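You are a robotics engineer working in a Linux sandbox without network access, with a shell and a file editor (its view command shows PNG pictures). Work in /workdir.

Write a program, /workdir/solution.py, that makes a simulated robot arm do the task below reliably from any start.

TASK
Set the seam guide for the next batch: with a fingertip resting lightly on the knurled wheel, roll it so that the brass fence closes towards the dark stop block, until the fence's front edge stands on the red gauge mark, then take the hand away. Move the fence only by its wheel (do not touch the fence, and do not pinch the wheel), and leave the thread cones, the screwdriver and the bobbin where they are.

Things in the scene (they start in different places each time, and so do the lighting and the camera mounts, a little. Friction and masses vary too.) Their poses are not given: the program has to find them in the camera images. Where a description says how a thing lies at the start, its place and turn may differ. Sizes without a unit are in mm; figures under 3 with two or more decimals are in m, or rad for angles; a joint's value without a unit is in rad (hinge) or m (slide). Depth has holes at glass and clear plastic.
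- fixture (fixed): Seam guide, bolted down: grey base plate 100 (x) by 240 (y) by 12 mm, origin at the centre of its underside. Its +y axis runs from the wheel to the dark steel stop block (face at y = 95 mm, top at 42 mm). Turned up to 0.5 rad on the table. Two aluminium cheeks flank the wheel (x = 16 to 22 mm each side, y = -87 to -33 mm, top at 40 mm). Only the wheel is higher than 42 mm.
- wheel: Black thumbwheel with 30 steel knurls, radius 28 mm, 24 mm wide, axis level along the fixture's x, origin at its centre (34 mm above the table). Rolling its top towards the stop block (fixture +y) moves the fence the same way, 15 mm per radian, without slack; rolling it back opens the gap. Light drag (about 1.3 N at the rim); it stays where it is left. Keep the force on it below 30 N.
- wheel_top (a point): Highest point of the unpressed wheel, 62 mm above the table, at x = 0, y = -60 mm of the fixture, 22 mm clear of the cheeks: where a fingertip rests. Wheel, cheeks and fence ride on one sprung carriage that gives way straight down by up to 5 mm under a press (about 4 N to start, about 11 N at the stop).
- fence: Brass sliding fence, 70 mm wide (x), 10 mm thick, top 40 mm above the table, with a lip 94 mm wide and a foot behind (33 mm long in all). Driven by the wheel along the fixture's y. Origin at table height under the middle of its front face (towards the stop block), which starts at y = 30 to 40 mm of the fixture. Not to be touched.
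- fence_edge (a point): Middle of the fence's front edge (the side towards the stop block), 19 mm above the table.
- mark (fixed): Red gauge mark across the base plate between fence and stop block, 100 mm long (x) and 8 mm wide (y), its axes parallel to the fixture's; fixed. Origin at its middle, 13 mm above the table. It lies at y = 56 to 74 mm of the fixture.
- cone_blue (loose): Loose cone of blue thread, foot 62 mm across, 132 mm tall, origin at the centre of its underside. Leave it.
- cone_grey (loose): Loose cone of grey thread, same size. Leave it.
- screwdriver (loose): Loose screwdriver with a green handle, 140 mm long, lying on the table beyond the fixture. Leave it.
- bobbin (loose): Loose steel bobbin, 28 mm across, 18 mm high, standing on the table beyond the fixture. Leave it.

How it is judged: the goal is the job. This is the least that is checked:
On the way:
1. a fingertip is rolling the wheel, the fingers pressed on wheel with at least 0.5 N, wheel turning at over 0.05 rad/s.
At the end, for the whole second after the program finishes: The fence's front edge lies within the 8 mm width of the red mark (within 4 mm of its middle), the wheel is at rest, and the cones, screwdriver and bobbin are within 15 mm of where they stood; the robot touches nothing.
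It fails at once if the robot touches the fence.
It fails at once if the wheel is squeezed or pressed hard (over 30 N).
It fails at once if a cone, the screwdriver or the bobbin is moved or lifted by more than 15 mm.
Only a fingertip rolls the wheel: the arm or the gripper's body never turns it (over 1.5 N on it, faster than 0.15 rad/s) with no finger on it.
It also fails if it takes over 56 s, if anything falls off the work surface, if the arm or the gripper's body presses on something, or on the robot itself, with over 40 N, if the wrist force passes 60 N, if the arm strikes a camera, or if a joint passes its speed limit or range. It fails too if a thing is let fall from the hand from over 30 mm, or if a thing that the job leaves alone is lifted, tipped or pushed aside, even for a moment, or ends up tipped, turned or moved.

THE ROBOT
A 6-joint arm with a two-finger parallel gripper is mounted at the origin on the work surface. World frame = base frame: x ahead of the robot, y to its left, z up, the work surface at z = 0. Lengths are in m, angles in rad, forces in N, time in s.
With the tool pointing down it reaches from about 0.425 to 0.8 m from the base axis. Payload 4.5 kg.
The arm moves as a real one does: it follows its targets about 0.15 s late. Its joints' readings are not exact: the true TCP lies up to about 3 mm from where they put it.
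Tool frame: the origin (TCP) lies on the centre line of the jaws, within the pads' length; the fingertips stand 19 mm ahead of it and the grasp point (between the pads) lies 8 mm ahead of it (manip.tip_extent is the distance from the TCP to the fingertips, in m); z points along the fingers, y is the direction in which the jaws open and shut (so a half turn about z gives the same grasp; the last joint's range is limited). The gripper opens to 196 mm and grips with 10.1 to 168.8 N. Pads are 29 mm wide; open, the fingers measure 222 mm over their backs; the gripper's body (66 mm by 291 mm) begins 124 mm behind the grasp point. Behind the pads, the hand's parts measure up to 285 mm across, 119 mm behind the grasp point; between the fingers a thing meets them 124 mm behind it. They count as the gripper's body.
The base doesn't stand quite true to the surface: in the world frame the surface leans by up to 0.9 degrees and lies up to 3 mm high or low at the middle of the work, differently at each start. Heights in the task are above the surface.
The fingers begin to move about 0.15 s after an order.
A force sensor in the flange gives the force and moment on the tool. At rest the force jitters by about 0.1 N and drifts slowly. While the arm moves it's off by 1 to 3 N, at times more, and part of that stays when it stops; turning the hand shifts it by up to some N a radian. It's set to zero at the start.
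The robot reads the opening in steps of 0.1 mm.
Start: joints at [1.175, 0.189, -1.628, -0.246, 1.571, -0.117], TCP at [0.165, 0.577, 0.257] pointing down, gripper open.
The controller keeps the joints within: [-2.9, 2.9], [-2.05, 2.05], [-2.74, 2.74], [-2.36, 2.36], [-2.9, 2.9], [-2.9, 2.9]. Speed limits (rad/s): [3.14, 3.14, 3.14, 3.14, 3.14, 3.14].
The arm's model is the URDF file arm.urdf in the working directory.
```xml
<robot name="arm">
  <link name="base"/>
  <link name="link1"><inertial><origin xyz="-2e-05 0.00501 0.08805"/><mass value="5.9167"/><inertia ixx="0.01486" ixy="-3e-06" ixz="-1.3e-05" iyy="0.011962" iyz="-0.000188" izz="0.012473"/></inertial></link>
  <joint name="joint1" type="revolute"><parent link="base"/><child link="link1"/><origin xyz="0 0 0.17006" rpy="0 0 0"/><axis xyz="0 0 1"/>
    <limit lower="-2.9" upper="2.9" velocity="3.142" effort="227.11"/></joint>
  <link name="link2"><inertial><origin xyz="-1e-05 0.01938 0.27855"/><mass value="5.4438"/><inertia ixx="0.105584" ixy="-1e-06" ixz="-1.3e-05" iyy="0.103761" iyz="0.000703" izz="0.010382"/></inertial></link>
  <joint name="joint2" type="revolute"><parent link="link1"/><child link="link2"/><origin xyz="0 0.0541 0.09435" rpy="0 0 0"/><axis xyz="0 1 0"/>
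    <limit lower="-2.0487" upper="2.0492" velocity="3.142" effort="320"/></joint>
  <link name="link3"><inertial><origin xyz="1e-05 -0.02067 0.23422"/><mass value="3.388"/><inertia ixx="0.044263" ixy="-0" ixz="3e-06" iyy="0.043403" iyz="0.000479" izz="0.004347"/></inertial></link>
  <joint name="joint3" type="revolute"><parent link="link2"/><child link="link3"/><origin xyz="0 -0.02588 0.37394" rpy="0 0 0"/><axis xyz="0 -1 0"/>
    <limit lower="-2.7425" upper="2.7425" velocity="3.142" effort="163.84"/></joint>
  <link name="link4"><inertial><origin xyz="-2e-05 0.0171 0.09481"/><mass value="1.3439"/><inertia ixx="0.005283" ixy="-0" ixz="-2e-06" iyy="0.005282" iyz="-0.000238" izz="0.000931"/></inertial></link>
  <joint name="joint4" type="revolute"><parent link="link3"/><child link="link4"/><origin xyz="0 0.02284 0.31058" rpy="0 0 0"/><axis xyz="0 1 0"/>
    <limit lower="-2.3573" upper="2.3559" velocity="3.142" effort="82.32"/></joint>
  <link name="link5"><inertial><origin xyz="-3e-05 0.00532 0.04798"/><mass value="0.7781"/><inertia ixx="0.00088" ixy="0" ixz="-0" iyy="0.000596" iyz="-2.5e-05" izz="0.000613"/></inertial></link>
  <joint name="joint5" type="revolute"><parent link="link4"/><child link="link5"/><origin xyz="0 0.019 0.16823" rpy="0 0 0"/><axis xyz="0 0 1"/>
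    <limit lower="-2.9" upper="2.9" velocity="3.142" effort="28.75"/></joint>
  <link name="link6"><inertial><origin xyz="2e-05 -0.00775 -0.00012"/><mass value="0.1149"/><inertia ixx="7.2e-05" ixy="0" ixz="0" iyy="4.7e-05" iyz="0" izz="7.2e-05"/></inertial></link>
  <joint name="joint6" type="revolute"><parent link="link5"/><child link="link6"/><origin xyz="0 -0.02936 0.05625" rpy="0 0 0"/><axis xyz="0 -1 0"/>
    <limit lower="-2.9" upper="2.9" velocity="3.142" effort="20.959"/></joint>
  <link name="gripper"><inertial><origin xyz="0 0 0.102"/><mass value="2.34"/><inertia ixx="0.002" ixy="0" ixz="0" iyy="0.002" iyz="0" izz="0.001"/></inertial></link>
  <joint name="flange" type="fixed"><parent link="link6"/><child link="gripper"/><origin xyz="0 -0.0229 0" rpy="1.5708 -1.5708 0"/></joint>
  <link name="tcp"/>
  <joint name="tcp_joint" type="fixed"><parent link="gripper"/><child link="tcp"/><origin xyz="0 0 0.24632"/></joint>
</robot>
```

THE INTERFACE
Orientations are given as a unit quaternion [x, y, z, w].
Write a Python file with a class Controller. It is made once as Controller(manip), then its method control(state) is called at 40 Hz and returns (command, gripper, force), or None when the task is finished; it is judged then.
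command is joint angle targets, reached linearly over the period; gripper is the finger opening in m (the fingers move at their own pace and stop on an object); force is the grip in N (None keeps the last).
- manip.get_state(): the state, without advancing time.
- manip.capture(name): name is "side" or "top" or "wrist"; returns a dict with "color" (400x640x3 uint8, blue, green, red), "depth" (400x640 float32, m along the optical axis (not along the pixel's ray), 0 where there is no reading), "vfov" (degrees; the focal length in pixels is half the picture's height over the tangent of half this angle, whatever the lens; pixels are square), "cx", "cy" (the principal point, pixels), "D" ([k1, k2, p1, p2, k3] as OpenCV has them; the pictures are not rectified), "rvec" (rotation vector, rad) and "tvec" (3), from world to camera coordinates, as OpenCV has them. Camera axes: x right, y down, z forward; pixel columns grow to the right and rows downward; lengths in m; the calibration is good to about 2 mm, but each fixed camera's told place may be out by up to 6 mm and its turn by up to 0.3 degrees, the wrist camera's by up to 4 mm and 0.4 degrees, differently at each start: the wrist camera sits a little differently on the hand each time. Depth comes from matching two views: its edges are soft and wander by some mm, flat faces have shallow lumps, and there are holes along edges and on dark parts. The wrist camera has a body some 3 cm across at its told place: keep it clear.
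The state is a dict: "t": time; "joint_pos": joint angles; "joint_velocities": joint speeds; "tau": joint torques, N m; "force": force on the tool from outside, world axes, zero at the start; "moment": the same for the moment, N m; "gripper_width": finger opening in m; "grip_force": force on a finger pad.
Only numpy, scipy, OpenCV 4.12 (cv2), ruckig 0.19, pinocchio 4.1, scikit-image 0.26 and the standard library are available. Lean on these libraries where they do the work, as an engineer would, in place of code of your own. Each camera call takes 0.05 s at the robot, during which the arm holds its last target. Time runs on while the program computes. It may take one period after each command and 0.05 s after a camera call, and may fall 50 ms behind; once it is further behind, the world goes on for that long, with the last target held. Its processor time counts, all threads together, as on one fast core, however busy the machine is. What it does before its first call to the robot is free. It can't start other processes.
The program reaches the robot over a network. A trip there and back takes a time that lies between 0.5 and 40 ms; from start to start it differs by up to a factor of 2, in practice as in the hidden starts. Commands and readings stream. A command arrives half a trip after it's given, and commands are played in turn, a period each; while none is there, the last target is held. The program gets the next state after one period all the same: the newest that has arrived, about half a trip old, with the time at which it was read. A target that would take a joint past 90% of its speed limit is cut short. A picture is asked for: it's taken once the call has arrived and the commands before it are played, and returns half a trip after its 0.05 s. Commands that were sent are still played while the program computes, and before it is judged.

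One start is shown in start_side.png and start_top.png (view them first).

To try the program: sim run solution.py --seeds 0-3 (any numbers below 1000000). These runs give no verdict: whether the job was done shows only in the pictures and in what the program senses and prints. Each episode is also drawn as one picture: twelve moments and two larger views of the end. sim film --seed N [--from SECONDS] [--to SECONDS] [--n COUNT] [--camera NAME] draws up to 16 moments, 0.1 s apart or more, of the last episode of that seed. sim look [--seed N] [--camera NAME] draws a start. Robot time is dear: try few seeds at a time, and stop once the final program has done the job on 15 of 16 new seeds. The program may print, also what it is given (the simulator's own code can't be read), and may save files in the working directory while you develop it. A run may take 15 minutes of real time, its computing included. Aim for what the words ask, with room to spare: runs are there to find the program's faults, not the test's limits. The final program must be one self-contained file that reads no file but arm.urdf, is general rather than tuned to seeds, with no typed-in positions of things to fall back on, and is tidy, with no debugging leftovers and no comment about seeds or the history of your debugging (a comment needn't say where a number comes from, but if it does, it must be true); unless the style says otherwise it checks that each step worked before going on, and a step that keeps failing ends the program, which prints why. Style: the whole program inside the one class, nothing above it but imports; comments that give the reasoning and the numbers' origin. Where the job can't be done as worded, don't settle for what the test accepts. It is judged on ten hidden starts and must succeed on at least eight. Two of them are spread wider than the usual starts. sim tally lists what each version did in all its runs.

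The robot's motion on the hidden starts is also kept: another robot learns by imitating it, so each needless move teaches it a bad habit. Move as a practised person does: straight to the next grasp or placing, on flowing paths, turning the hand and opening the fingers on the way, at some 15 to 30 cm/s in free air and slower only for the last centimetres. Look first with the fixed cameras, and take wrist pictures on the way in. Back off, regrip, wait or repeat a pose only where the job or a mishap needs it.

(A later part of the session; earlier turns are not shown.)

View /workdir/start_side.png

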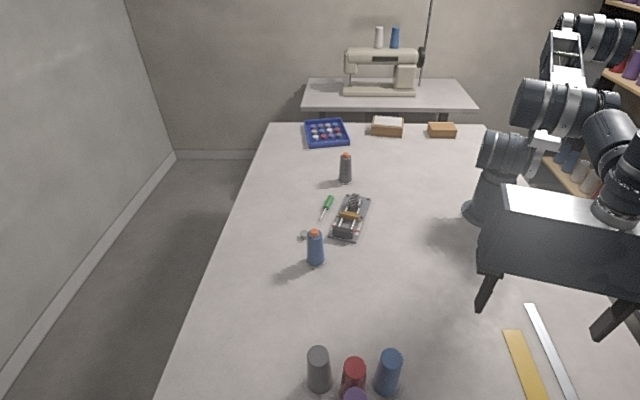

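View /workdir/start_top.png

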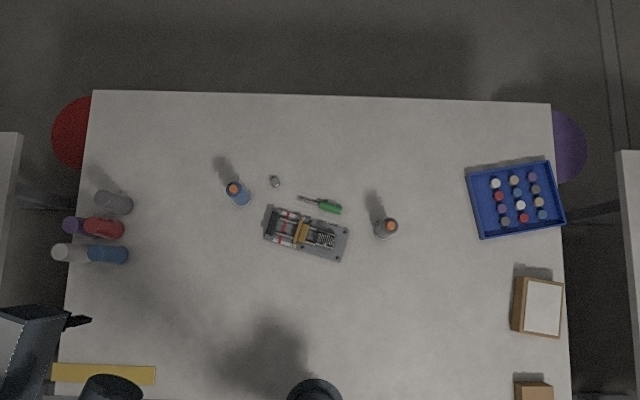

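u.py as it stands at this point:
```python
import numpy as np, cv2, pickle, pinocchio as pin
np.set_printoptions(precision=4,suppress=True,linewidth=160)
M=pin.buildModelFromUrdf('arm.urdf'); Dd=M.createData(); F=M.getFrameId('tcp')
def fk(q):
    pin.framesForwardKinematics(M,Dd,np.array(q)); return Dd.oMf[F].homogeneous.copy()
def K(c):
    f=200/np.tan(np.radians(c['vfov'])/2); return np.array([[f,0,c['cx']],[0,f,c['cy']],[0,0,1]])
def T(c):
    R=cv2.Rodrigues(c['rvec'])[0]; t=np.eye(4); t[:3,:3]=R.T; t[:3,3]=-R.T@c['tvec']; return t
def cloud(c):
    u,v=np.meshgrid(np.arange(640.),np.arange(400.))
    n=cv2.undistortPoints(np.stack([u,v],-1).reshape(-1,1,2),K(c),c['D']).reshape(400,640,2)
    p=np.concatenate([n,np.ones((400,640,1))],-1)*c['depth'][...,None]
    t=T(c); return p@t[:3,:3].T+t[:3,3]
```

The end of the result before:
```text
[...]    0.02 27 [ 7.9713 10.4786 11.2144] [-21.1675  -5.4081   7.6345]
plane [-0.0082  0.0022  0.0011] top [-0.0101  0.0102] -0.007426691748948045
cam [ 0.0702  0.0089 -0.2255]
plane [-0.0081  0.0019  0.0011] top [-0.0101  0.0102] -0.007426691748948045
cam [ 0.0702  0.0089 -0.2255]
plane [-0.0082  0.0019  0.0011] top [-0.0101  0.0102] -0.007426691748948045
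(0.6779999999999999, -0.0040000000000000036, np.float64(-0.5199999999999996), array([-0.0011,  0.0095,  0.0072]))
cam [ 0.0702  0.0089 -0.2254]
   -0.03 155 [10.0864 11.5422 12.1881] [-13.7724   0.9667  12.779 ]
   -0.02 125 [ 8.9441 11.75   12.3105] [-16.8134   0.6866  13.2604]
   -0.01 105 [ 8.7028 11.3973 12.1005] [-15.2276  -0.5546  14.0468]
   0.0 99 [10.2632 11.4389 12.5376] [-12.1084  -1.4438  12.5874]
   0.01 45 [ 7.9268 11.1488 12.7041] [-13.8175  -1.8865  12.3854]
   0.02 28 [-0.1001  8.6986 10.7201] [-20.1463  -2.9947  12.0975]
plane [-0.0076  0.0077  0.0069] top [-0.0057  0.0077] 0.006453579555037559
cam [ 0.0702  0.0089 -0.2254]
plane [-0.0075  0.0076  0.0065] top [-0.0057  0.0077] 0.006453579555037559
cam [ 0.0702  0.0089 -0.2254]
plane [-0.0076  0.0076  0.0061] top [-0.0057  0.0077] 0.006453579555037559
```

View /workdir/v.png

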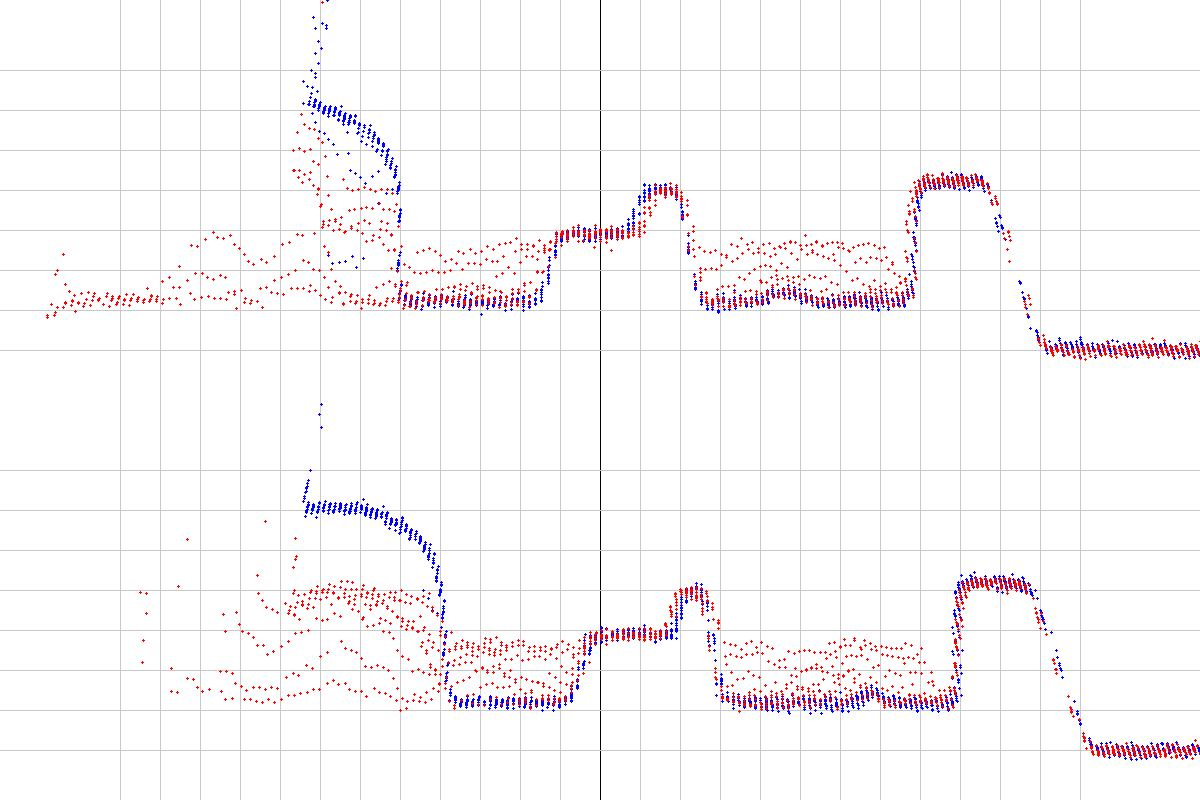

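```bash
cd /workdir; cat > solution.py <<'E'
import cv2
import numpy as np
import pinocchio as pin
import ruckig


class Controller:
    """Sets the seam guide by stroking its thumbwheel with the tip of the shut fingers.

    The top camera finds the fixture. On the way down the wrist camera places the wheel
    exactly and reads the gap from fence to mark. The fingertip feels for the wheel, rolls
    it like a rack on a pinion, and the gap is read again after every stroke.

    The hand points down with its x axis along the fixture's +y. That lays the fingertip's
    long side along the stroke and puts the wrist camera almost over the fence.
    A hand pose is [x, y, z, yaw] of the fingertip. Units are m, rad, s and N.
    """

    PERIOD = 1 / 40
    LAG = 0.15                  # the arm follows its targets this late

    # Sizes from the task's description, in the fixture's frame.
    WHEEL_Y, WHEEL_TOP, WHEEL_RADIUS = -0.060, 0.062, 0.028
    FENCE_PER_RAD = 0.015
    FENCE_TOP, MARK_TOP, PLATE_TOP = 0.040, 0.013, 0.012
    BLOCK_Y, BLOCK_TOP = 0.095, 0.042
    CONE_TOP = 0.132
    # Boxes (half width, y from, y to, top) that make up the fixture seen from above: plate,
    # stop block, fence at the middle of its starting range, cheeks, crown of the wheel.
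    # Sizes that the description leaves out were read from depth pictures.
    RELIEF = ((0.050, -0.120, 0.120, 0.012), (0.040, 0.095, 0.115, 0.042),
              (0.032, 0.005, 0.035, 0.033), (0.022, -0.087, -0.033, 0.040),
              (0.012, -0.080, -0.040, 0.058))

    # Half the fingertip's length along the stroke, as the wrist camera's depth shows it.
    TIP_HALF = 0.012
    # Most wheel turn to either side of a stroke's middle. The fingertip's edge then sits
    # 0.47 rad from the crown, 3 mm below it and well above the cheeks. One full stroke is
    # 27 mm of fence, so two cover the widest gap (44 mm).
    SWING = 0.9
    RESERVE = 0.08              # swing that is left unplanned, for trimming without a new stroke
    # The carriage needs 4 N to start and 1.4 N more per mm: 1.5 mm down is about 6 N, light,
    # but several times the wheel's 1.3 N drag, and 3.5 mm short of the carriage's stop.
    PRESS = 0.0015
    TOUCH_FORCE = 2.5           # under the carriage's 4 N preload, over the sensor's wander
    FORCE_LIMIT = 18.0          # past the carriage's stop (11 N), well short of the 30 N allowed
    AIM = 0.001                 # rolling goes on until the edge is this near the mark's middle
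    ACCEPT = 0.0025             # the last look must confirm this; the mark's half width is 4 mm
    MAX_STROKES = 6
    GRID = 0.0005               # cell of the rectified wrist pictures, about half a pixel

    class Failure(Exception):
        """A step did not work and the job cannot go on."""

    def __init__(self, manip):
        cv2.setNumThreads(1)
        self.manip = manip
        self.model = pin.buildModelFromUrdf("arm.urdf")
        self.data = self.model.createData()
        self.tcp = self.model.getFrameId("tcp")
        self.templates = self.relief_templates()
        self.state = None
        self.joints = None      # last joint targets
        self.pose = None        # last commanded hand pose
        self.moves = []         # moves under way; their displacements add up
        self.fixture = None     # fixture frame to world, as the cameras see it
        self.mark_y = None
        self.crown = None       # hand pose with the fingertip's middle just on the wheel's top
        self.force_zero = None
        self.script = self.run()

    def control(self, state):
        self.state = state
        if self.pose is None:
            self.joints = np.array(state["joint_pos"])
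            self.pose = self.measured_pose()
        try:
            next(self.script)
        except StopIteration:
            return None
        steps = [(move, next(move, None)) for move in self.moves]
        self.moves = [move for move, step in steps if step is not None]
        self.pose = self.pose + sum(step for _, step in steps if step is not None)
        self.joints = self.solve_joints(self.pose)
        # The fingers shut on the way in and stay shut, gently, so they cannot pinch the wheel.
        return self.joints, 0.0, 10.1

    # ------------------------------------------------------------------ the job
    # These are generators: each yield lets one control period pass.

    def run(self):
        try:
            yield from self.set_guide()
        except self.Failure as failure:
            print(f"Stopped: {failure}")
            self.moves = []
            if self.crown is not None:
                yield from self.withdraw()

    def set_guide(self):
        self.find_fixture()
        gap = yield from self.approach()
        for _ in range(self.MAX_STROKES):
            before = gap
            gap = yield from self.stroke(gap)
            if abs(gap) <= self.AIM:
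                yield from self.withdraw()
                gap = self.read_gap(self.manip.capture("wrist"), sunk=0.0)
                if abs(gap) <= self.ACCEPT:
                    print(f"Done: the fence's edge is {abs(gap) * 1e3:.1f} mm from the mark's middle.")
                    return
            elif abs(gap) > abs(before) - self.AIM:
                print("The stroke brought the fence no nearer; trying again.")
        raise self.Failure(f"the fence is {gap * 1e3:.1f} mm off after {self.MAX_STROKES} strokes")

    def approach(self):
        """Sweep to the wheel and down in one curve, looking on the way. Returns the gap."""
        # Until the gap is read, head for the start of a stroke of middling length.
        above = self.rim_pose(-0.6) + [0, 0, 0.030, 0]
        cruise = above.copy()
        cruise[2] = self.fixture[2, 3] + self.CONE_TOP + 0.045
        self.start_sweep(cruise)
        # The descent begins in the sweep's last 7 cm, so the fingertip only drops below the
        # cones' tops over the base plate. The gripper's body, 130 mm up, always clears them.
        while np.linalg.norm(self.pose[:2] - cruise[:2]) > 0.07:
            yield
        self.start_line(above - cruise, speed=0.15)
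        while self.pose[2] > above[2] + 0.025:
            yield
        self.heading = above
        for _ in range(3):
            try:
                picture = self.manip.capture("wrist")
                self.refine_fixture(picture)
                return self.read_gap(picture, sunk=0.0)
            except self.Failure as failure:
                reason = failure
                yield from self.settle()
        raise reason

    def stroke(self, gap):
        """Set the fingertip on the wheel and roll the gap, or an equal share. Returns the rest."""
        turn = gap / self.FENCE_PER_RAD
        turn /= np.ceil(abs(turn) / (2 * (self.SWING - self.RESERVE)))
        swing = -turn / 2
        yield from self.touch_down(swing)
        for _ in range(3):
            yield from self.roll(swing, swing + turn)
            swing += turn
            gap = self.read_gap(self.manip.capture("wrist"), sunk=self.PRESS)
            turn = gap / self.FENCE_PER_RAD
            if abs(gap) <= self.AIM or abs(swing + turn) > self.SWING:
                break
        return gap

    def touch_down(self, swing):
        """Bring the fingertip over the rim, feel for the wheel and press it lightly."""
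        # The wrist camera's place is told to 4 mm, so the first search starts 7 mm up.
        # After that the wheel's height is known by touch.
        felt = self.force_zero is not None
        standoff = 0.003 if felt else 0.007
        ready = self.rim_pose(swing) + [0, 0, standoff, 0]
        if self.pose[2] < self.crown[2]:
            yield from self.hop(ready)
        else:
            self.start_line(ready - self.heading, speed=0.15)
            yield from self.finish_moves()
        # The sensor's offset changes with every move, so zero it during the creep itself,
        # while the lagging arm is still clear of the wheel.
        creep = 0.012 * self.PERIOD
        readings = []
        while True:
            self.pose = self.pose - [0, 0, creep, 0]
            yield
            if len(readings) < 6:
                readings.append(self.state["force"])
                self.force_zero = np.median(readings, axis=0)
            elif self.contact_force()[2] > self.TOUCH_FORCE:
                break
            if self.pose[2] < ready[2] - standoff - 0.010:
                raise self.Failure("the fingertip found no wheel under it")
        self.crown[2] += self.measured_pose()[2] - self.rim_pose(swing)[2]
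        self.start_line(self.rim_pose(swing) - [0, 0, self.PRESS, 0] - self.pose, speed=0.02)

    def roll(self, start, end):
        """Carry the rim from one swing to another, watching the force, and come to rest."""
        self.start_move(lambda u: self.rim_pose(start + u * (end - start)),
                        abs(end - start) * self.WHEEL_RADIUS, speed=0.04, acceleration=0.2)
        for _ in self.settle():
            force = np.linalg.norm(self.contact_force())
            if force > self.FORCE_LIMIT:
                raise self.Failure(f"the wheel resists with {force:.0f} N")
            yield

    def hop(self, ready):
        """Lift off the wheel and arch over it to a new start without brushing the knurls."""
        lift = self.crown[2] + 0.008 - self.pose[2]
        across = (ready - self.pose) * [1, 1, 0, 1]
        self.start_line([0, 0, lift, 0], speed=0.08)
        while self.pose[2] < self.crown[2] + 0.002:
            yield
        self.start_line(across, speed=0.15)
        while np.linalg.norm(self.pose[:2] - ready[:2]) > 0.012:
            yield
        self.start_line([0, 0, ready[2] - self.crown[2] - 0.008, 0], speed=0.08)
        yield from self.finish_moves()

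    def withdraw(self):
        """Lift straight up, which leaves the wheel as it is and keeps the fence in view."""
        self.start_line([0, 0, max(self.crown[2] + 0.08 - self.pose[2], 0.0), 0], speed=0.2)
        yield from self.settle()
        self.heading = self.pose

    def rim_pose(self, swing):
        """Hand pose on the unpressed wheel, `swing` rad of rolling from a stroke's middle.

        The flat of the fingertip drives the crown like a rack. Past its ends, the
        fingertip's edge stays on its spot of the rim and follows that round the axle.
        """
        flat = np.clip(swing * self.WHEEL_RADIUS, -self.TIP_HALF, self.TIP_HALF)
        angle = swing - flat / self.WHEEL_RADIUS
        along = flat + self.WHEEL_RADIUS * np.sin(angle)
        drop = self.WHEEL_RADIUS * (1 - np.cos(angle))
        yaw = self.crown[3]
        return self.crown + [-along * np.sin(yaw), along * np.cos(yaw), -drop, 0]

    def contact_force(self):
        return self.state["force"] - self.force_zero

    # ------------------------------------------------------------------ motion

    def start_move(self, path, length, speed, acceleration=0.6):
        """Start along path(0..1), jerk limited. Overlapping moves add up to a flowing curve."""
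        if length < 1e-6:
            return
        request = ruckig.InputParameter(1)
        request.target_position = [1.0]
        request.max_velocity = [speed / length]
        request.max_acceleration = [acceleration / length]
        request.max_jerk = [acceleration / 0.1 / length]    # full acceleration after 0.1 s
        timing = ruckig.Trajectory(1)
        ruckig.Ruckig(1).calculate(request, timing)
        times = np.linspace(0, timing.duration, int(np.ceil(timing.duration / self.PERIOD)) + 1)
        self.moves.append(iter(np.diff([path(timing.at_time(t)[0][0]) for t in times], axis=0)))

    def start_line(self, shift, speed):
        shift = np.asarray(shift)
        # A turn counts as the travel of the gripper body's ends, 0.15 m from its axis.
        self.start_move(lambda u: u * shift, np.linalg.norm(shift * [1, 1, 1, 0.15]), speed)

    def start_sweep(self, goal):
        """The long move: straight, or bowed outwards where that would leave the arm's reach."""
        start = self.pose
        middle = (start + goal) / 2
        bow = np.zeros(4)
        bow[:2] = middle[:2] * max(0.45 / np.linalg.norm(middle[:2]) - 1, 0.0)
        self.start_move(lambda u: u * (goal - start) + 4 * u * (1 - u) * bow,
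                        np.linalg.norm((goal - start)[:3]), speed=0.29)

    def finish_moves(self):
        while self.moves:
            yield

    def settle(self):
        """Let the moves end and the lagging arm catch up."""
        yield from self.finish_moves()
        for _ in range(round(self.LAG / self.PERIOD)):
            yield

    def measured_pose(self):
        tool = self.tool_frame(self.state["joint_pos"])
        tip = tool.act(np.array([0, 0, self.manip.tip_extent]))
        return np.append(tip, np.arctan2(-tool.rotation[0, 0], tool.rotation[1, 0]))

    def tool_frame(self, joints):
        pin.framesForwardKinematics(self.model, self.data, np.asarray(joints))
        return self.data.oMf[self.tcp].copy()

    def solve_joints(self, pose):
        """Newton steps from the last targets; one period's motion is small, so three do."""
        cos, sin = np.cos(pose[3]), np.sin(pose[3])
        goal = pin.SE3(np.array([[-sin, cos, 0], [cos, sin, 0], [0, 0, -1]]),
                       pose[:3] + [0, 0, self.manip.tip_extent])
        joints = self.joints
        for _ in range(3):
            error = pin.log6(self.tool_frame(joints).actInv(goal)).vector
            jacobian = pin.computeFrameJacobian(self.model, self.data, joints, self.tcp)
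            joints = joints + np.linalg.solve(jacobian, error)
        return joints

    # ------------------------------------------------------------------ the top camera

    def relief_templates(self, cell=0.004):
        """The fixture's height map at every turn it may have, with room to spare."""
        axis = np.arange(-35, 36) * cell
        east, north = np.meshgrid(axis, axis, indexing="ij")
        templates = {}
        for yaw in np.arange(-1.0, 1.01, 0.04):
            x = east * np.cos(yaw) + north * np.sin(yaw)
            y = north * np.cos(yaw) - east * np.sin(yaw)
            relief = np.zeros(x.shape, np.float32)
            for half_width, y_from, y_to, top in self.RELIEF:
                relief[(abs(x) < half_width) & (y > y_from) & (y < y_to)] = top
            templates[yaw] = cv2.GaussianBlur(relief, (0, 0), 1)
        return templates

    def find_fixture(self, cell=0.004):
        """Match the fixture's relief against a height map of the table in front of the arm."""
        corner, size = np.array([0.22, -0.48]), np.array([190, 240])
        for _ in range(3):
            points = self.cloud(self.manip.capture("top"))
            points = points[((points[:, :2] > corner) & (points[:, :2] < corner + size * cell)).all(1)]
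            table = self.fit_table(points[abs(points[:, 2]) < 0.03][::7])
            height = points[:, 2] - points[:, :2] @ table[:2] - table[2]
            low = (height > -0.02) & (height < self.WHEEL_TOP + 0.013)      # no floor, no cones
            cells = np.ravel_multi_index(((points[low, :2] - corner) / cell).astype(int).T, size)
            total, count = (cv2.GaussianBlur(np.bincount(cells, w, size.prod()).reshape(size), (0, 0), 0.7)
                            for w in (height[low], np.ones(len(cells))))
            relief = (total / (count + 1e-3)).astype(np.float32)
            matches = []
            for yaw, template in self.templates.items():
                scores = cv2.matchTemplate(relief, template, cv2.TM_CCOEFF_NORMED)
                _, score, _, (column, row) = cv2.minMaxLoc(scores)
                matches.append((score, yaw, np.array([row, column]) + len(template) / 2))
            score, yaw, centre = max(matches, key=lambda match: match[0])
            if score > 0.6:
                self.place_fixture(corner + centre * cell, yaw, table)
                return
        raise self.Failure(f"the top camera shows no fixture (best match {score:.2f})")

    # ------------------------------------------------------------------ the wrist camera

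    def refine_fixture(self, picture):
        """Correct the fixture's pose, find the mark, and place the wheel for the fingertip."""
        points = self.cloud(picture, rows=slice(0, 260), columns=slice(180, 460))
        local = self.to_fixture(points)
        beside = (abs(local[:, 0]) > 0.07) & (abs(local[:, 1]) < 0.2) & (abs(local[:, 2]) < 0.02)
        table = self.fit_table(points[beside][::5])
        self.place_fixture(self.fixture[:2, 3], self.crown[3], table)

        # The mark spans the plate, so it gives the fixture's centre line and its turn.
        middle, turn = self.find_mark(picture)
        self.place_fixture(self.to_world([*middle, 0])[:2], self.crown[3] + turn, table)
        # The origin is now under the mark; the stop block's face says how far along that is.
        x, y, z = self.to_fixture(points).T
        rise = (z - self.PLATE_TOP) / (self.BLOCK_TOP - self.PLATE_TOP)
        face = y[(abs(x) < 0.035) & (y > 0.010) & (y < 0.050) & (rise > 0.55) & (rise < 0.85)]
        if len(face) < 10:
            raise self.Failure("the wrist camera shows no stop block")
        self.mark_y = self.BLOCK_Y - np.percentile(face, 25)
        self.place_fixture(self.to_world([0, -self.mark_y, 0])[:2], self.crown[3], table)

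        x, y, z = self.to_fixture(points).T
        y, z = y - self.WHEEL_Y, z - (self.WHEEL_TOP - self.WHEEL_RADIUS)
        rim = np.hypot(y, z)[(abs(x) < 0.008) & (y > 0) & (y < 0.022) & (z < 0.04)]
        if len(rim) < 10 or abs(np.median(rim) - self.WHEEL_RADIUS) > 0.005:
            raise self.Failure("the wheel is not where the mark and the stop block put it")
        self.crown[:2] -= self.camera_offset(picture, points)

    def camera_offset(self, picture, points):
        """How far the wrist camera misplaces things sideways, judged by the shut fingers."""
        tool = self.tool_frame(self.state["joint_pos"])
        x, y, z = ((points - tool.translation) @ tool.rotation).T
        fingers = (abs(x) < 0.025) & (abs(y) < 0.025) & (abs(z + 0.015) < 0.015)
        if fingers.sum() < 50:
            return np.zeros(2)
        offset = [np.median(x[fingers]) - self.TIP_HALF, np.percentile(y[fingers], [10, 90]).mean()]
        return tool.rotation[:2, :2] @ np.clip(offset, -0.006, 0.006)

    def find_mark(self, picture):
        """The mark's middle and its turn, both in the fixture's frame as known so far."""
        x, y, (blue, green, red) = self.rectify(picture, (-0.075, 0.075), (0.025, 0.105), self.MARK_TOP)
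        redness = red - 2 * green + blue        # about zero for greys, below zero for brass
        redness -= np.median(redness)
        rows, columns = np.nonzero(redness > max(0.4 * np.percentile(redness, 98), 12))
        if len(rows) < 500:
            raise self.Failure("the wrist camera shows no red mark")
        spots = np.column_stack([x[columns], y[rows]])
        line = cv2.fitLine((spots * 1e3).astype(np.float32), cv2.DIST_HUBER, 3, 0.01, 0.001).ravel()
        direction, centre = line[:2] * np.sign(line[0]), line[2:] * 1e-3
        along, across = ((spots - centre) @ [[direction[0], -direction[1]], direction[::-1]]).T
        # The guide rods hide parts of the mark, so its ends give its middle.
        ends = np.percentile(along[abs(across) < 0.005], [1, 99])
        if abs(np.ptp(ends) - 0.100) > 0.012:
            raise self.Failure("the red mark is not seen whole")
        return centre + ends.mean() * direction, np.arctan2(direction[1], direction[0])

    def read_gap(self, picture, sunk):
        """Distance from the fence's front to the mark's middle, with the carriage `sunk` down.

        The camera is behind the fence's face, so the brass ends at the face's upper edge.
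        """
        _, y, (blue, green, red) = self.rectify(picture, (-0.028, 0.028), (0.010, 0.100), self.FENCE_TOP - sunk)
        brass = np.median(np.minimum(red, green) - blue, axis=1)       # about zero for red and grey
        floor = np.percentile(brass, 20)
        if brass.max() - floor < 15:
            raise self.Failure("the wrist camera shows no fence")
        front = np.flatnonzero(brass > (brass.max() + floor) / 2)[-1]
        # The edge lies halfway between the colour of the fence's top and that of the ground.
        span = round(0.004 / self.GRID)
        if not span <= front < len(y) - span:
            raise self.Failure("the fence is outside its travel")
        profile = brass[front - span:front + span + 1]
        share = np.clip((profile - profile[-1]) / (profile[0] - profile[-1]), 0, 1)
        return self.mark_y - (y[front - span] + (share.sum() - 0.5) * self.GRID)

    def rectify(self, picture, x_range, y_range, height):
        """A plan view of the plane at `height` over the fixture: its x, its y, its colours."""
        x, y = np.arange(*x_range, self.GRID), np.arange(*y_range, self.GRID)
        grid = [[self.GRID, 0, x[0]], [0, self.GRID, y[0]], [0, 0, height], [0, 0, 1]]
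        view = np.column_stack([cv2.Rodrigues(picture["rvec"])[0], picture["tvec"]])
        maps = cv2.initUndistortRectifyMap(self.lens(picture), picture["D"],
                                           np.linalg.inv(view @ self.fixture @ grid),
                                           np.eye(3), (len(x), len(y)), cv2.CV_32FC1)
        return x, y, cv2.split(cv2.remap(picture["color"], *maps, cv2.INTER_LINEAR).astype(np.float32))

    # ------------------------------------------------------------------ geometry

    @staticmethod
    def lens(picture):
        focal = len(picture["depth"]) / 2 / np.tan(np.radians(picture["vfov"]) / 2)
        return np.array([[focal, 0, picture["cx"]], [0, focal, picture["cy"]], [0, 0, 1]])

    def cloud(self, picture, rows=slice(0, None), columns=slice(0, None)):
        """World points of the pixels that have a depth."""
        depth = picture["depth"][rows, columns]
        v, u = np.nonzero(depth)
        pixels = np.column_stack([u + columns.start, v + rows.start]).astype(float)
        rays = cv2.undistortPoints(pixels[:, None], self.lens(picture), picture["D"])[:, 0]
        points = np.column_stack([rays, np.ones(len(rays))]) * depth[v, u, None]
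        return (points - picture["tvec"]) @ cv2.Rodrigues(picture["rvec"])[0]

    def fit_table(self, points):
        """The plane z = a x + b y + c, fitted again and again without what stands on it."""
        if len(points) < 100:
            raise self.Failure("too little of the table is seen")
        terms = np.column_stack([points[:, :2], np.ones(len(points))])
        flat = np.ones(len(points), bool)
        for tolerance in (0.010, 0.006, 0.004, 0.004):
            plane = np.linalg.lstsq(terms[flat], points[flat, 2], rcond=None)[0]
            flat = abs(terms @ plane - points[:, 2]) < tolerance
        return plane

    def place_fixture(self, position, yaw, table):
        """Stand the fixture's frame on the leaning table, and the wheel's crown with it."""
        up = np.array([-table[0], -table[1], 1]) / np.linalg.norm([*table[:2], 1])
        side = np.cross([-np.sin(yaw), np.cos(yaw), 0], up)
        side /= np.linalg.norm(side)
        origin = [*position, table @ [*position, 1]]
        self.fixture = np.vstack([np.column_stack([side, np.cross(up, side), up, origin]), [0, 0, 0, 1]])
        self.crown = np.append(self.to_world([0, self.WHEEL_Y, self.WHEEL_TOP]), yaw)

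    def to_world(self, point):
        return self.fixture[:3, :3] @ point + self.fixture[:3, 3]

    def to_fixture(self, points):
        return (points - self.fixture[:3, 3]) @ self.fixture[:3, :3]
E
python3 - <<'E'
s=open('/workdir/solution.py').read()
# the camera's told place is fixed in the hand, so the hand's pose at the picture follows from the picture
old=s[s.index('        tool = self.tool_frame(self.state["joint_pos"])\n        x, y, z = ((points'):s.index('        fingers = (abs(x)')]
s=s.replace(old,'''        tool = self.camera_frame(picture) * self.mount.inverse()
        x, y, z = ((points - tool.translation) @ tool.rotation).T
''')
s=s.replace('''    def cloud(self''','''    @staticmethod
    def camera_frame(picture):
        return pin.SE3(cv2.Rodrigues(picture["rvec"])[0], np.asarray(picture["tvec"], float)).inverse()

    def cloud(self''')
s=s.replace('''        self.find_fixture()
''','''        # Noted at rest, the camera's place on the hand tells where the hand is in later pictures.
        camera = self.camera_frame(self.manip.capture("wrist"))
        self.mount = self.tool_frame(self.state["joint_pos"]).actInv(camera)
        self.find_fixture()
''')
s=s.replace('''        self.fixture = None ''','''        self.heading = None     # where the moves under way end, when off the wheel
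        self.mount = None       # wrist camera in the tool frame, as told
        self.fixture = None ''')
open('/workdir/solution.py','w').write(s)
E
cat > off.py <<'E'
from u import *
import solution,time,glob
class Mn:
    tip_extent=.019
    def capture(s,n): return s.d[n]
for f in sorted(glob.glob('data/[hp]*.pkl')):
    m=Mn(); m.d=pickle.load(open(f,'rb')); C=solution.Controller(m)
    t=time.process_time(); C.find_fixture(); print(f,C.crown,time.process_time()-t)
    f0,c0=C.fixture.copy(),C.crown.copy()
    for c,st in m.d.get('w',[]):
        C.fixture,C.crown=f0.copy(),c0.copy()
        C.mount=C.tool_frame(st['joint_pos']).actInv(C.camera_frame(c))
        t=time.process_time(); C.refine_fixture(c); g=C.read_gap(c,0); print('  ',C.crown,C.to_world([0,-.06,.062]),round(C.mark_y*1e3,2),round(g*1e3,2),time.process_time()-t)
        C.FENCE_TOP=.019; r=C.rectify
        for a,b in((-.045,-.04),(.04,.045)):
            C.rectify=lambda p,x,y,h:r(p,(a,b),y,h)
            print('      lip',C.read_gap(c,0)*1e3)
        del C.rectify,C.FENCE_TOP
E
python3 off.py
```

```text
data/h486.pkl [ 0.5124 -0.0166  0.054   0.44  ] 0.19762279800000004
   [ 0.5186 -0.0287  0.063   0.4417] [ 0.5146 -0.0312  0.063 ] 63.67 26.42 0.09684435300000005
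      lip 24.996514999440688
      lip 24.56756722847261
   [ 0.5184 -0.0284  0.063   0.4438] [ 0.5146 -0.0311  0.063 ] 63.79 26.69 0.06539376399999997
      lip 25.370172045150262
      lip 25.27472855984555
Traceback (most recent call last):
  File "/workdir/off.py", line 13, in <module>
    t=time.process_time(); C.refine_fixture(c); g=C.read_gap(c,0); print('  ',C.crown,C.to_world([0,-.06,.062]),round(C.mark_y*1e3,2),round(g*1e3,2),time.process_time()-t)
                           ~~~~~~~~~~~~~~~~^^^
  File "/workdir/solution.py", line 362, in refine_fixture
    raise self.Failure("the wheel is not where the mark and the stop block put it")
solution.Controller.Failure: the wheel is not where the mark and the stop block put it
```

```bash
cd /workdir; sed -i 's/(y > 0) & (y < 0.022) & (z < 0.04)\]/(y > 0.008) \& (y < 0.025) \& (z > 0) \& (z < 0.033)]/' solution.py; python3 off.py; cat > a.py <<'E'
from u import *
import solution,cProfile,pstats
class Mn:
    tip_extent=.019
    def capture(s,n): return s.d[n]
ims=[]
for f in ('h486','h677'):
    m=Mn(); m.d=pickle.load(open(f'data/{f}.pkl','rb')); C=solution.Controller(m);C.find_fixture()
    c,st=m.d['w'][1];C.mount=C.tool_frame(st['joint_pos']).actInv(C.camera_frame(c))
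    p=cProfile.Profile(); p.enable(); C.refine_fixture(c); p.disable()
    g=C.read_gap(c,0); c=m.d['w'][2][0];g=C.read_gap(c,0)
    row=[]
    for h in(.019,.04):
        x,y,ch=C.rectify(c,(-.06,.06),(0,.08),h); im=cv2.resize(cv2.merge(ch).astype('u1'),None,fx=4,fy=4,interpolation=cv2.INTER_CUBIC)
        for yy in (C.mark_y-g,C.mark_y):
          r=int(yy/.0005*4+1.5); im[r,::3]=(255,0,0)
        row.append(im[::-1])
    ims.append(np.hstack(row))
cv2.imwrite('v.png',np.vstack(ims))
pstats.Stats(p).sort_stats('tottime').print_stats(8)
E
python3 a.py
```

View /workdir/v.png

```text
data/h486.pkl [ 0.5124 -0.0166  0.054   0.44  ] 0.18274498300000003
   [ 0.5186 -0.0287  0.063   0.4417] [ 0.5146 -0.0312  0.063 ] 63.67 26.42 0.09541509199999998
      lip 24.996514999440688
      lip 24.56756722847261
   [ 0.5184 -0.0284  0.063   0.4438] [ 0.5146 -0.0311  0.063 ] 63.79 26.69 0.07717663900000005
      lip 25.370172045150262
      lip 25.27472855984555
   [ 0.5186 -0.0289  0.063   0.446 ] [ 0.515  -0.0314  0.063 ] 64.31 26.96 0.07812695000000003
      lip 25.47340887735288
      lip 26.075973186145234
data/h677.pkl [ 0.6504 -0.0598  0.0678 -0.48  ] 0.19256368199999985
   [ 0.6443 -0.0603  0.0684 -0.4872] [ 0.6442 -0.0607  0.0684] 72.33 38.71 0.06614745500000008
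      lip 36.85351675331917
      lip 37.242952081862356
   [ 0.6441 -0.0605  0.068  -0.487 ] [ 0.6442 -0.0611  0.068 ] 72.74 38.79 0.06425460599999999
      lip 36.94805168603563
      lip 37.57896079738641
   [ 0.6449 -0.06    0.0677 -0.4874] [ 0.6447 -0.0608  0.0677] 72.18 38.93 0.06272810299999998
      lip 37.10591754748222
      lip 37.628493354308574
data/p0.pkl [ 0.5124 -0.0166  0.054   0.44  ] 0.22656255400000003
data/p1.pkl [ 0.4659 -0.2178  0.0615  0.08  ] 0.25304318299999995
data/p2.pkl [ 0.5445 -0.1908  0.0613 -0.36  ] 0.2539505740000001
data/p3.pkl [ 0.6504 -0.0598  0.0678 -0.48  ] 0.2407435569999996
         1463 function calls in 0.017 seconds

   Ordered by: internal time
   List reduced from 150 to 8 due to restriction <8>

   ncalls  tottime  percall  cumtime  percall filename:lineno(function)
        1    0.004    0.004    0.004    0.004 {undistortPoints}
        1    0.002    0.002    0.002    0.002 {fitLine}
        1    0.002    0.002    0.007    0.007 /workdir/solution.py:433(cloud)
        3    0.002    0.001    0.002    0.001 /workdir/solution.py:465(to_fixture)
        1    0.001    0.001    0.017    0.017 /workdir/solution.py:338(refine_fixture)
        1    0.001    0.001    0.001    0.001 /workdir/solution.py:365(camera_offset)
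        2    0.001    0.000    0.001    0.000 {method 'nonzero' of 'numpy.ndarray' objects}
```

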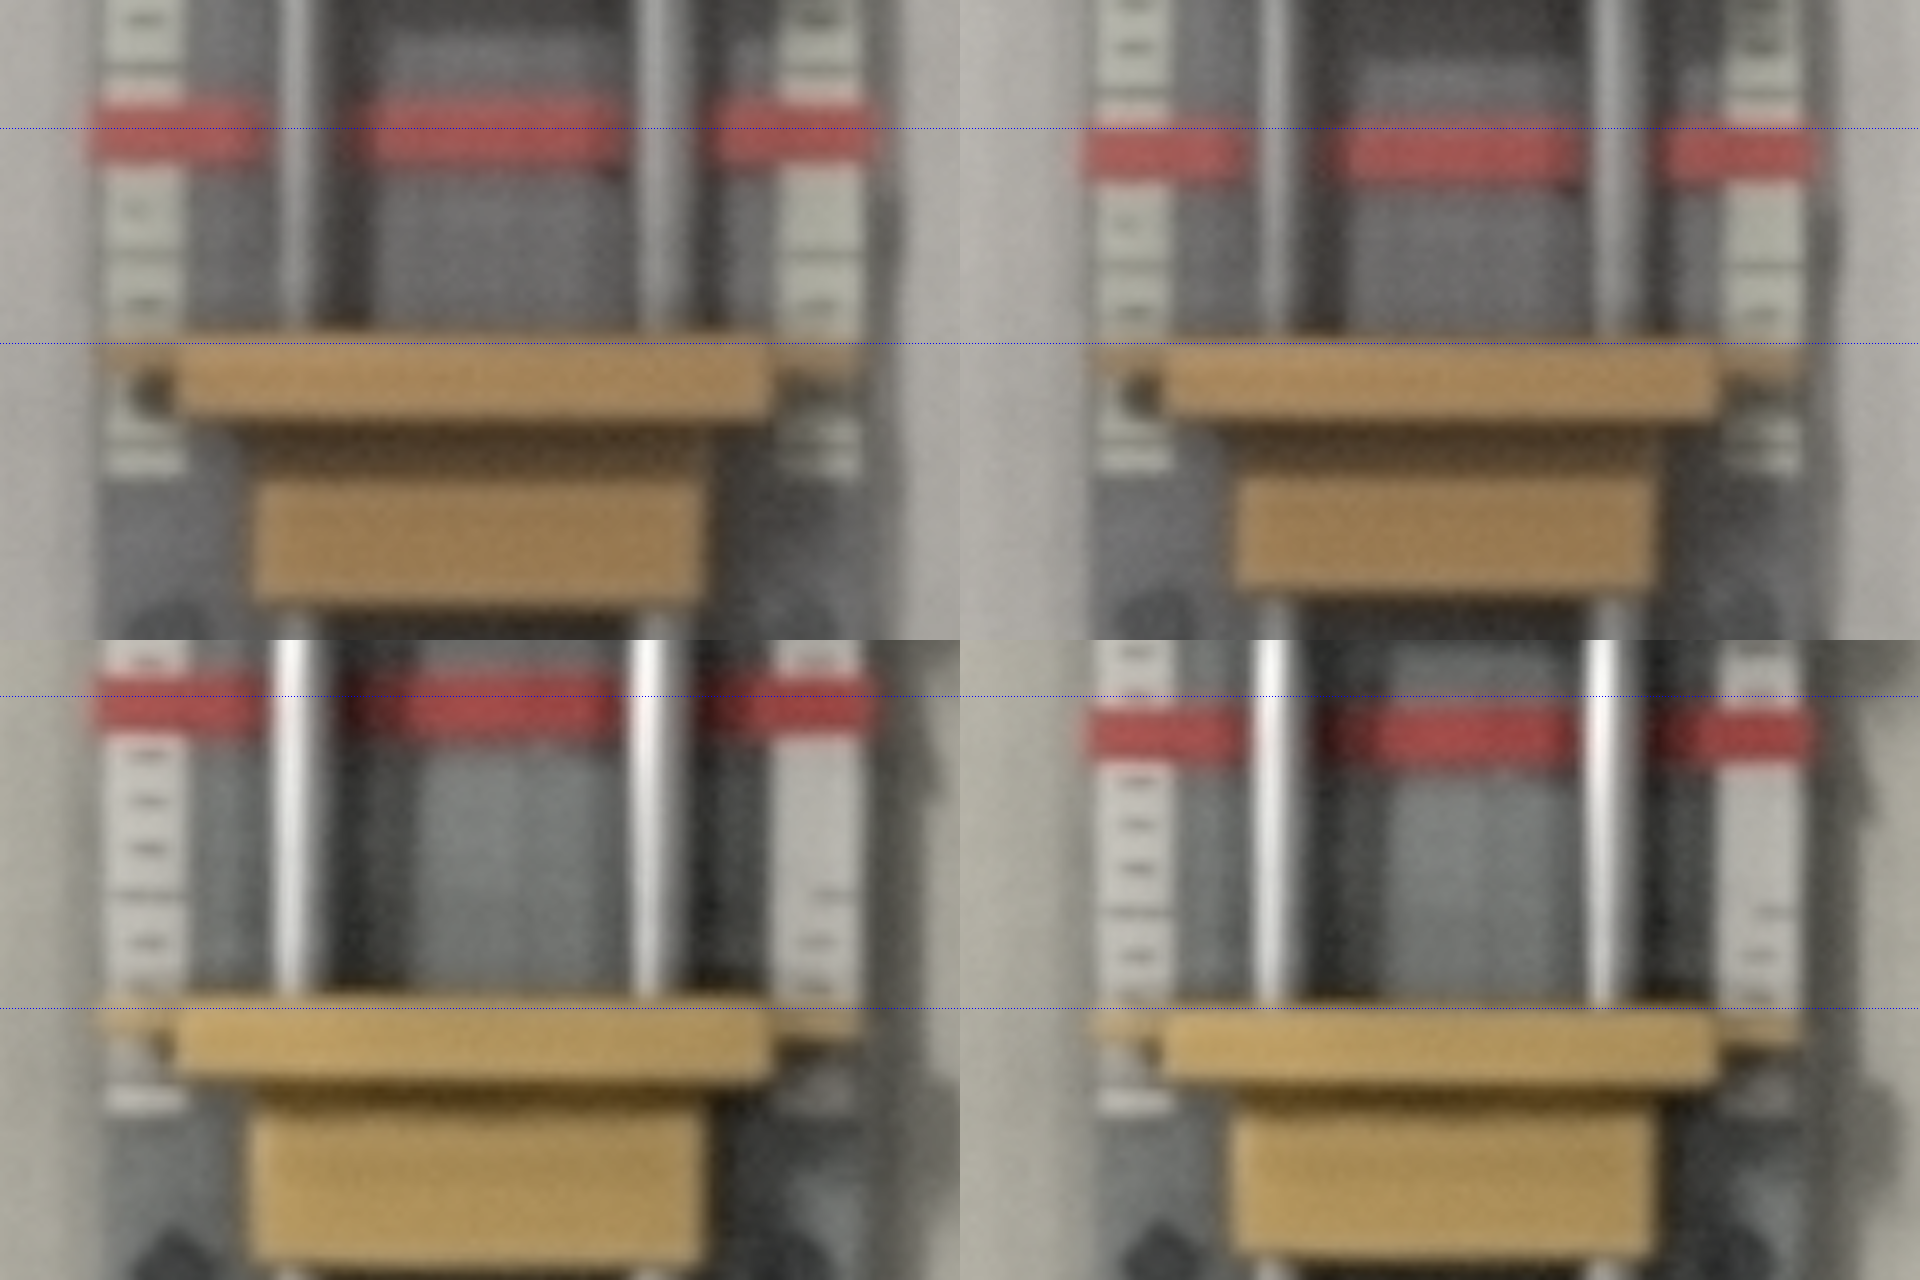

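```bash
cd /workdir; python3 - <<'E'
s=open('solution.py').read()
s=s.replace('''        return (points - picture["tvec"]) @ cv2.Rodrigues(picture["rvec"])[0]
''','''        return self.transform(self.camera_frame(picture).homogeneous, points)

    @staticmethod
    def transform(frame, points):
        # OpenCV does this on one thread; numpy's matrix product would cost several threads' time.
        return cv2.transform(points[:, None], frame[:3])[:, 0]
''')
s=s.replace("return (points - self.fixture[:3, 3]) @ self.fixture[:3, :3]","return self.transform(np.linalg.inv(self.fixture), points)")
s=s.replace("((points - tool.translation) @ tool.rotation).T","self.transform(tool.inverse().homogeneous, points).T")
s=s.replace("points[:, 2] - points[:, :2] @ table[:2] - table[2]","points[:, 2] - points[:, 0] * table[0] - points[:, 1] * table[1] - table[2]")
s=s.replace("[::7])","[::37])").replace("points[beside][::5]","points[beside][::11]")
open('solution.py','w').write(s)
E
python3 off.py | grep -v lip
cat > mk.sh <<'E'
{ sed 's/^class Controller:/class Base:/' solution.py; cat <<'F'

import pickle
class Spy:
    def __init__(s,m,c): s.m=m; s.c=c; s.tip_extent=m.tip_extent; s.pics=[]
    def capture(s,n):
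        p=s.m.capture(n); s.pics.append((n,s.c.state['t'],p)); return p
class Controller(Base):
    def __init__(s,m):
        super().__init__(Spy(m,s)); s.log=[]; s.ev=[]
    def read_gap(s,p,sunk):
        g=super().read_gap(p,sunk); print(f"t={s.state['t']:.2f} gap {g*1e3:.2f} mark {s.mark_y*1e3:.1f} crown {np.round(s.crown,4)}"); return g
    def camera_offset(s,*a):
        o=super().camera_offset(*a); print('offset',np.round(o*1e3,1)); return o
    def control(s,st):
        r=super().control(st)
        s.log.append(np.r_[st['t'],s.pose,s.measured_pose(),st['force'],s.crown if s.crown is not None else np.zeros(4),s.force_zero if s.force_zero is not None else np.zeros(3)])
        if r is None:
            name=f"data/r{int(s.fixture[0,3]*1e3)}_{int(s.fixture[1,3]*1e3)}.pkl"; print(name)
            pickle.dump(dict(log=np.array(s.log),pics=s.manip.pics,fixture=s.fixture,mark=s.mark_y),open(name,'wb'))
        return r
F
} > dev.py
E
sh mk.sh; sim run dev.py --seeds 0-1
```

```text
data/h486.pkl [ 0.5124 -0.0166  0.0541  0.44  ] 0.059911698999999985
   [ 0.5185 -0.0287  0.063   0.4411] [ 0.5146 -0.0312  0.063 ] 63.68 26.42 0.02022058299999996
   [ 0.5185 -0.0284  0.063   0.4447] [ 0.5147 -0.0311  0.063 ] 63.85 26.74 0.01415925699999998
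   [ 0.5185 -0.0289  0.063   0.4453] [ 0.5149 -0.0315  0.063 ] 64.32 26.96 0.014418606
data/h677.pkl [ 0.6503 -0.0598  0.0679 -0.48  ] 0.057967836999999967
   [ 0.6443 -0.0603  0.0684 -0.4867] [ 0.6443 -0.0607  0.0684] 72.33 38.72 0.014941757
   [ 0.6441 -0.0605  0.068  -0.4871] [ 0.6442 -0.0611  0.068 ] 72.74 38.79 0.013577975999999992
   [ 0.6449 -0.06    0.0677 -0.4873] [ 0.6447 -0.0608  0.0677] 72.19 38.94 0.013613925999999998
data/p0.pkl [ 0.5124 -0.0166  0.0541  0.44  ] 0.05701305499999998
data/p1.pkl [ 0.4659 -0.2178  0.0614  0.08  ] 0.05748698699999999
data/p2.pkl [ 0.5445 -0.1909  0.0613 -0.36  ] 0.05974027900000001
data/p3.pkl [ 0.6503 -0.0598  0.0679 -0.48  ] 0.05903020800000003
seed 0: ran (11.91 s)
  peaks (forces smoothed over 0.04 s; joint_speed as a share of its limit): {'wrist_N': 8.6, 'joint_speed': 0.19}
  printed:
    offset [-0.4 -0.3]
    t=3.58 gap 38.91 mark 72.1 crown [ 0.645  -0.0604  0.0681 -0.4896]
    t=6.59 gap 19.98 mark 72.1 crown [ 0.645  -0.0604  0.065  -0.4896]
    t=9.43 gap 0.53 mark 72.1 crown [ 0.645  -0.0604  0.0649 -0.4896]
    t=10.53 gap 0.07 mark 72.1 crown [ 0.645  -0.0604  0.0649 -0.4896]
    Done: the fence's edge is 0.1 mm from the mark's middle.
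    data/r672_-7.pkl
seed 1: ran (10.51 s)
  peaks (forces smoothed over 0.04 s; joint_speed as a share of its limit): {'wrist_N': 6.89, 'joint_speed': 0.3}
  printed:
    offset [-3.8 -2.2]
    t=3.23 gap 26.87 mark 64.2 crown [ 0.519  -0.029   0.063   0.4456]
    t=5.61 gap 14.27 mark 64.2 crown [ 0.519  -0.029   0.0635  0.4456]
    t=8.05 gap 0.09 mark 64.2 crown [ 0.519  -0.029   0.0634  0.4456]
    t=9.14 gap 0.11 mark 64.2 crown [ 0.519  -0.029   0.0634  0.4456]
    Done: the fence's edge is 0.1 mm from the mark's middle.
    data/r488_22.pkl
seed 0 drawn, picture: /workdir/pics/film_8_0.png
seed 1 drawn, picture: /workdir/pics/film_8_1.png
2 run
```

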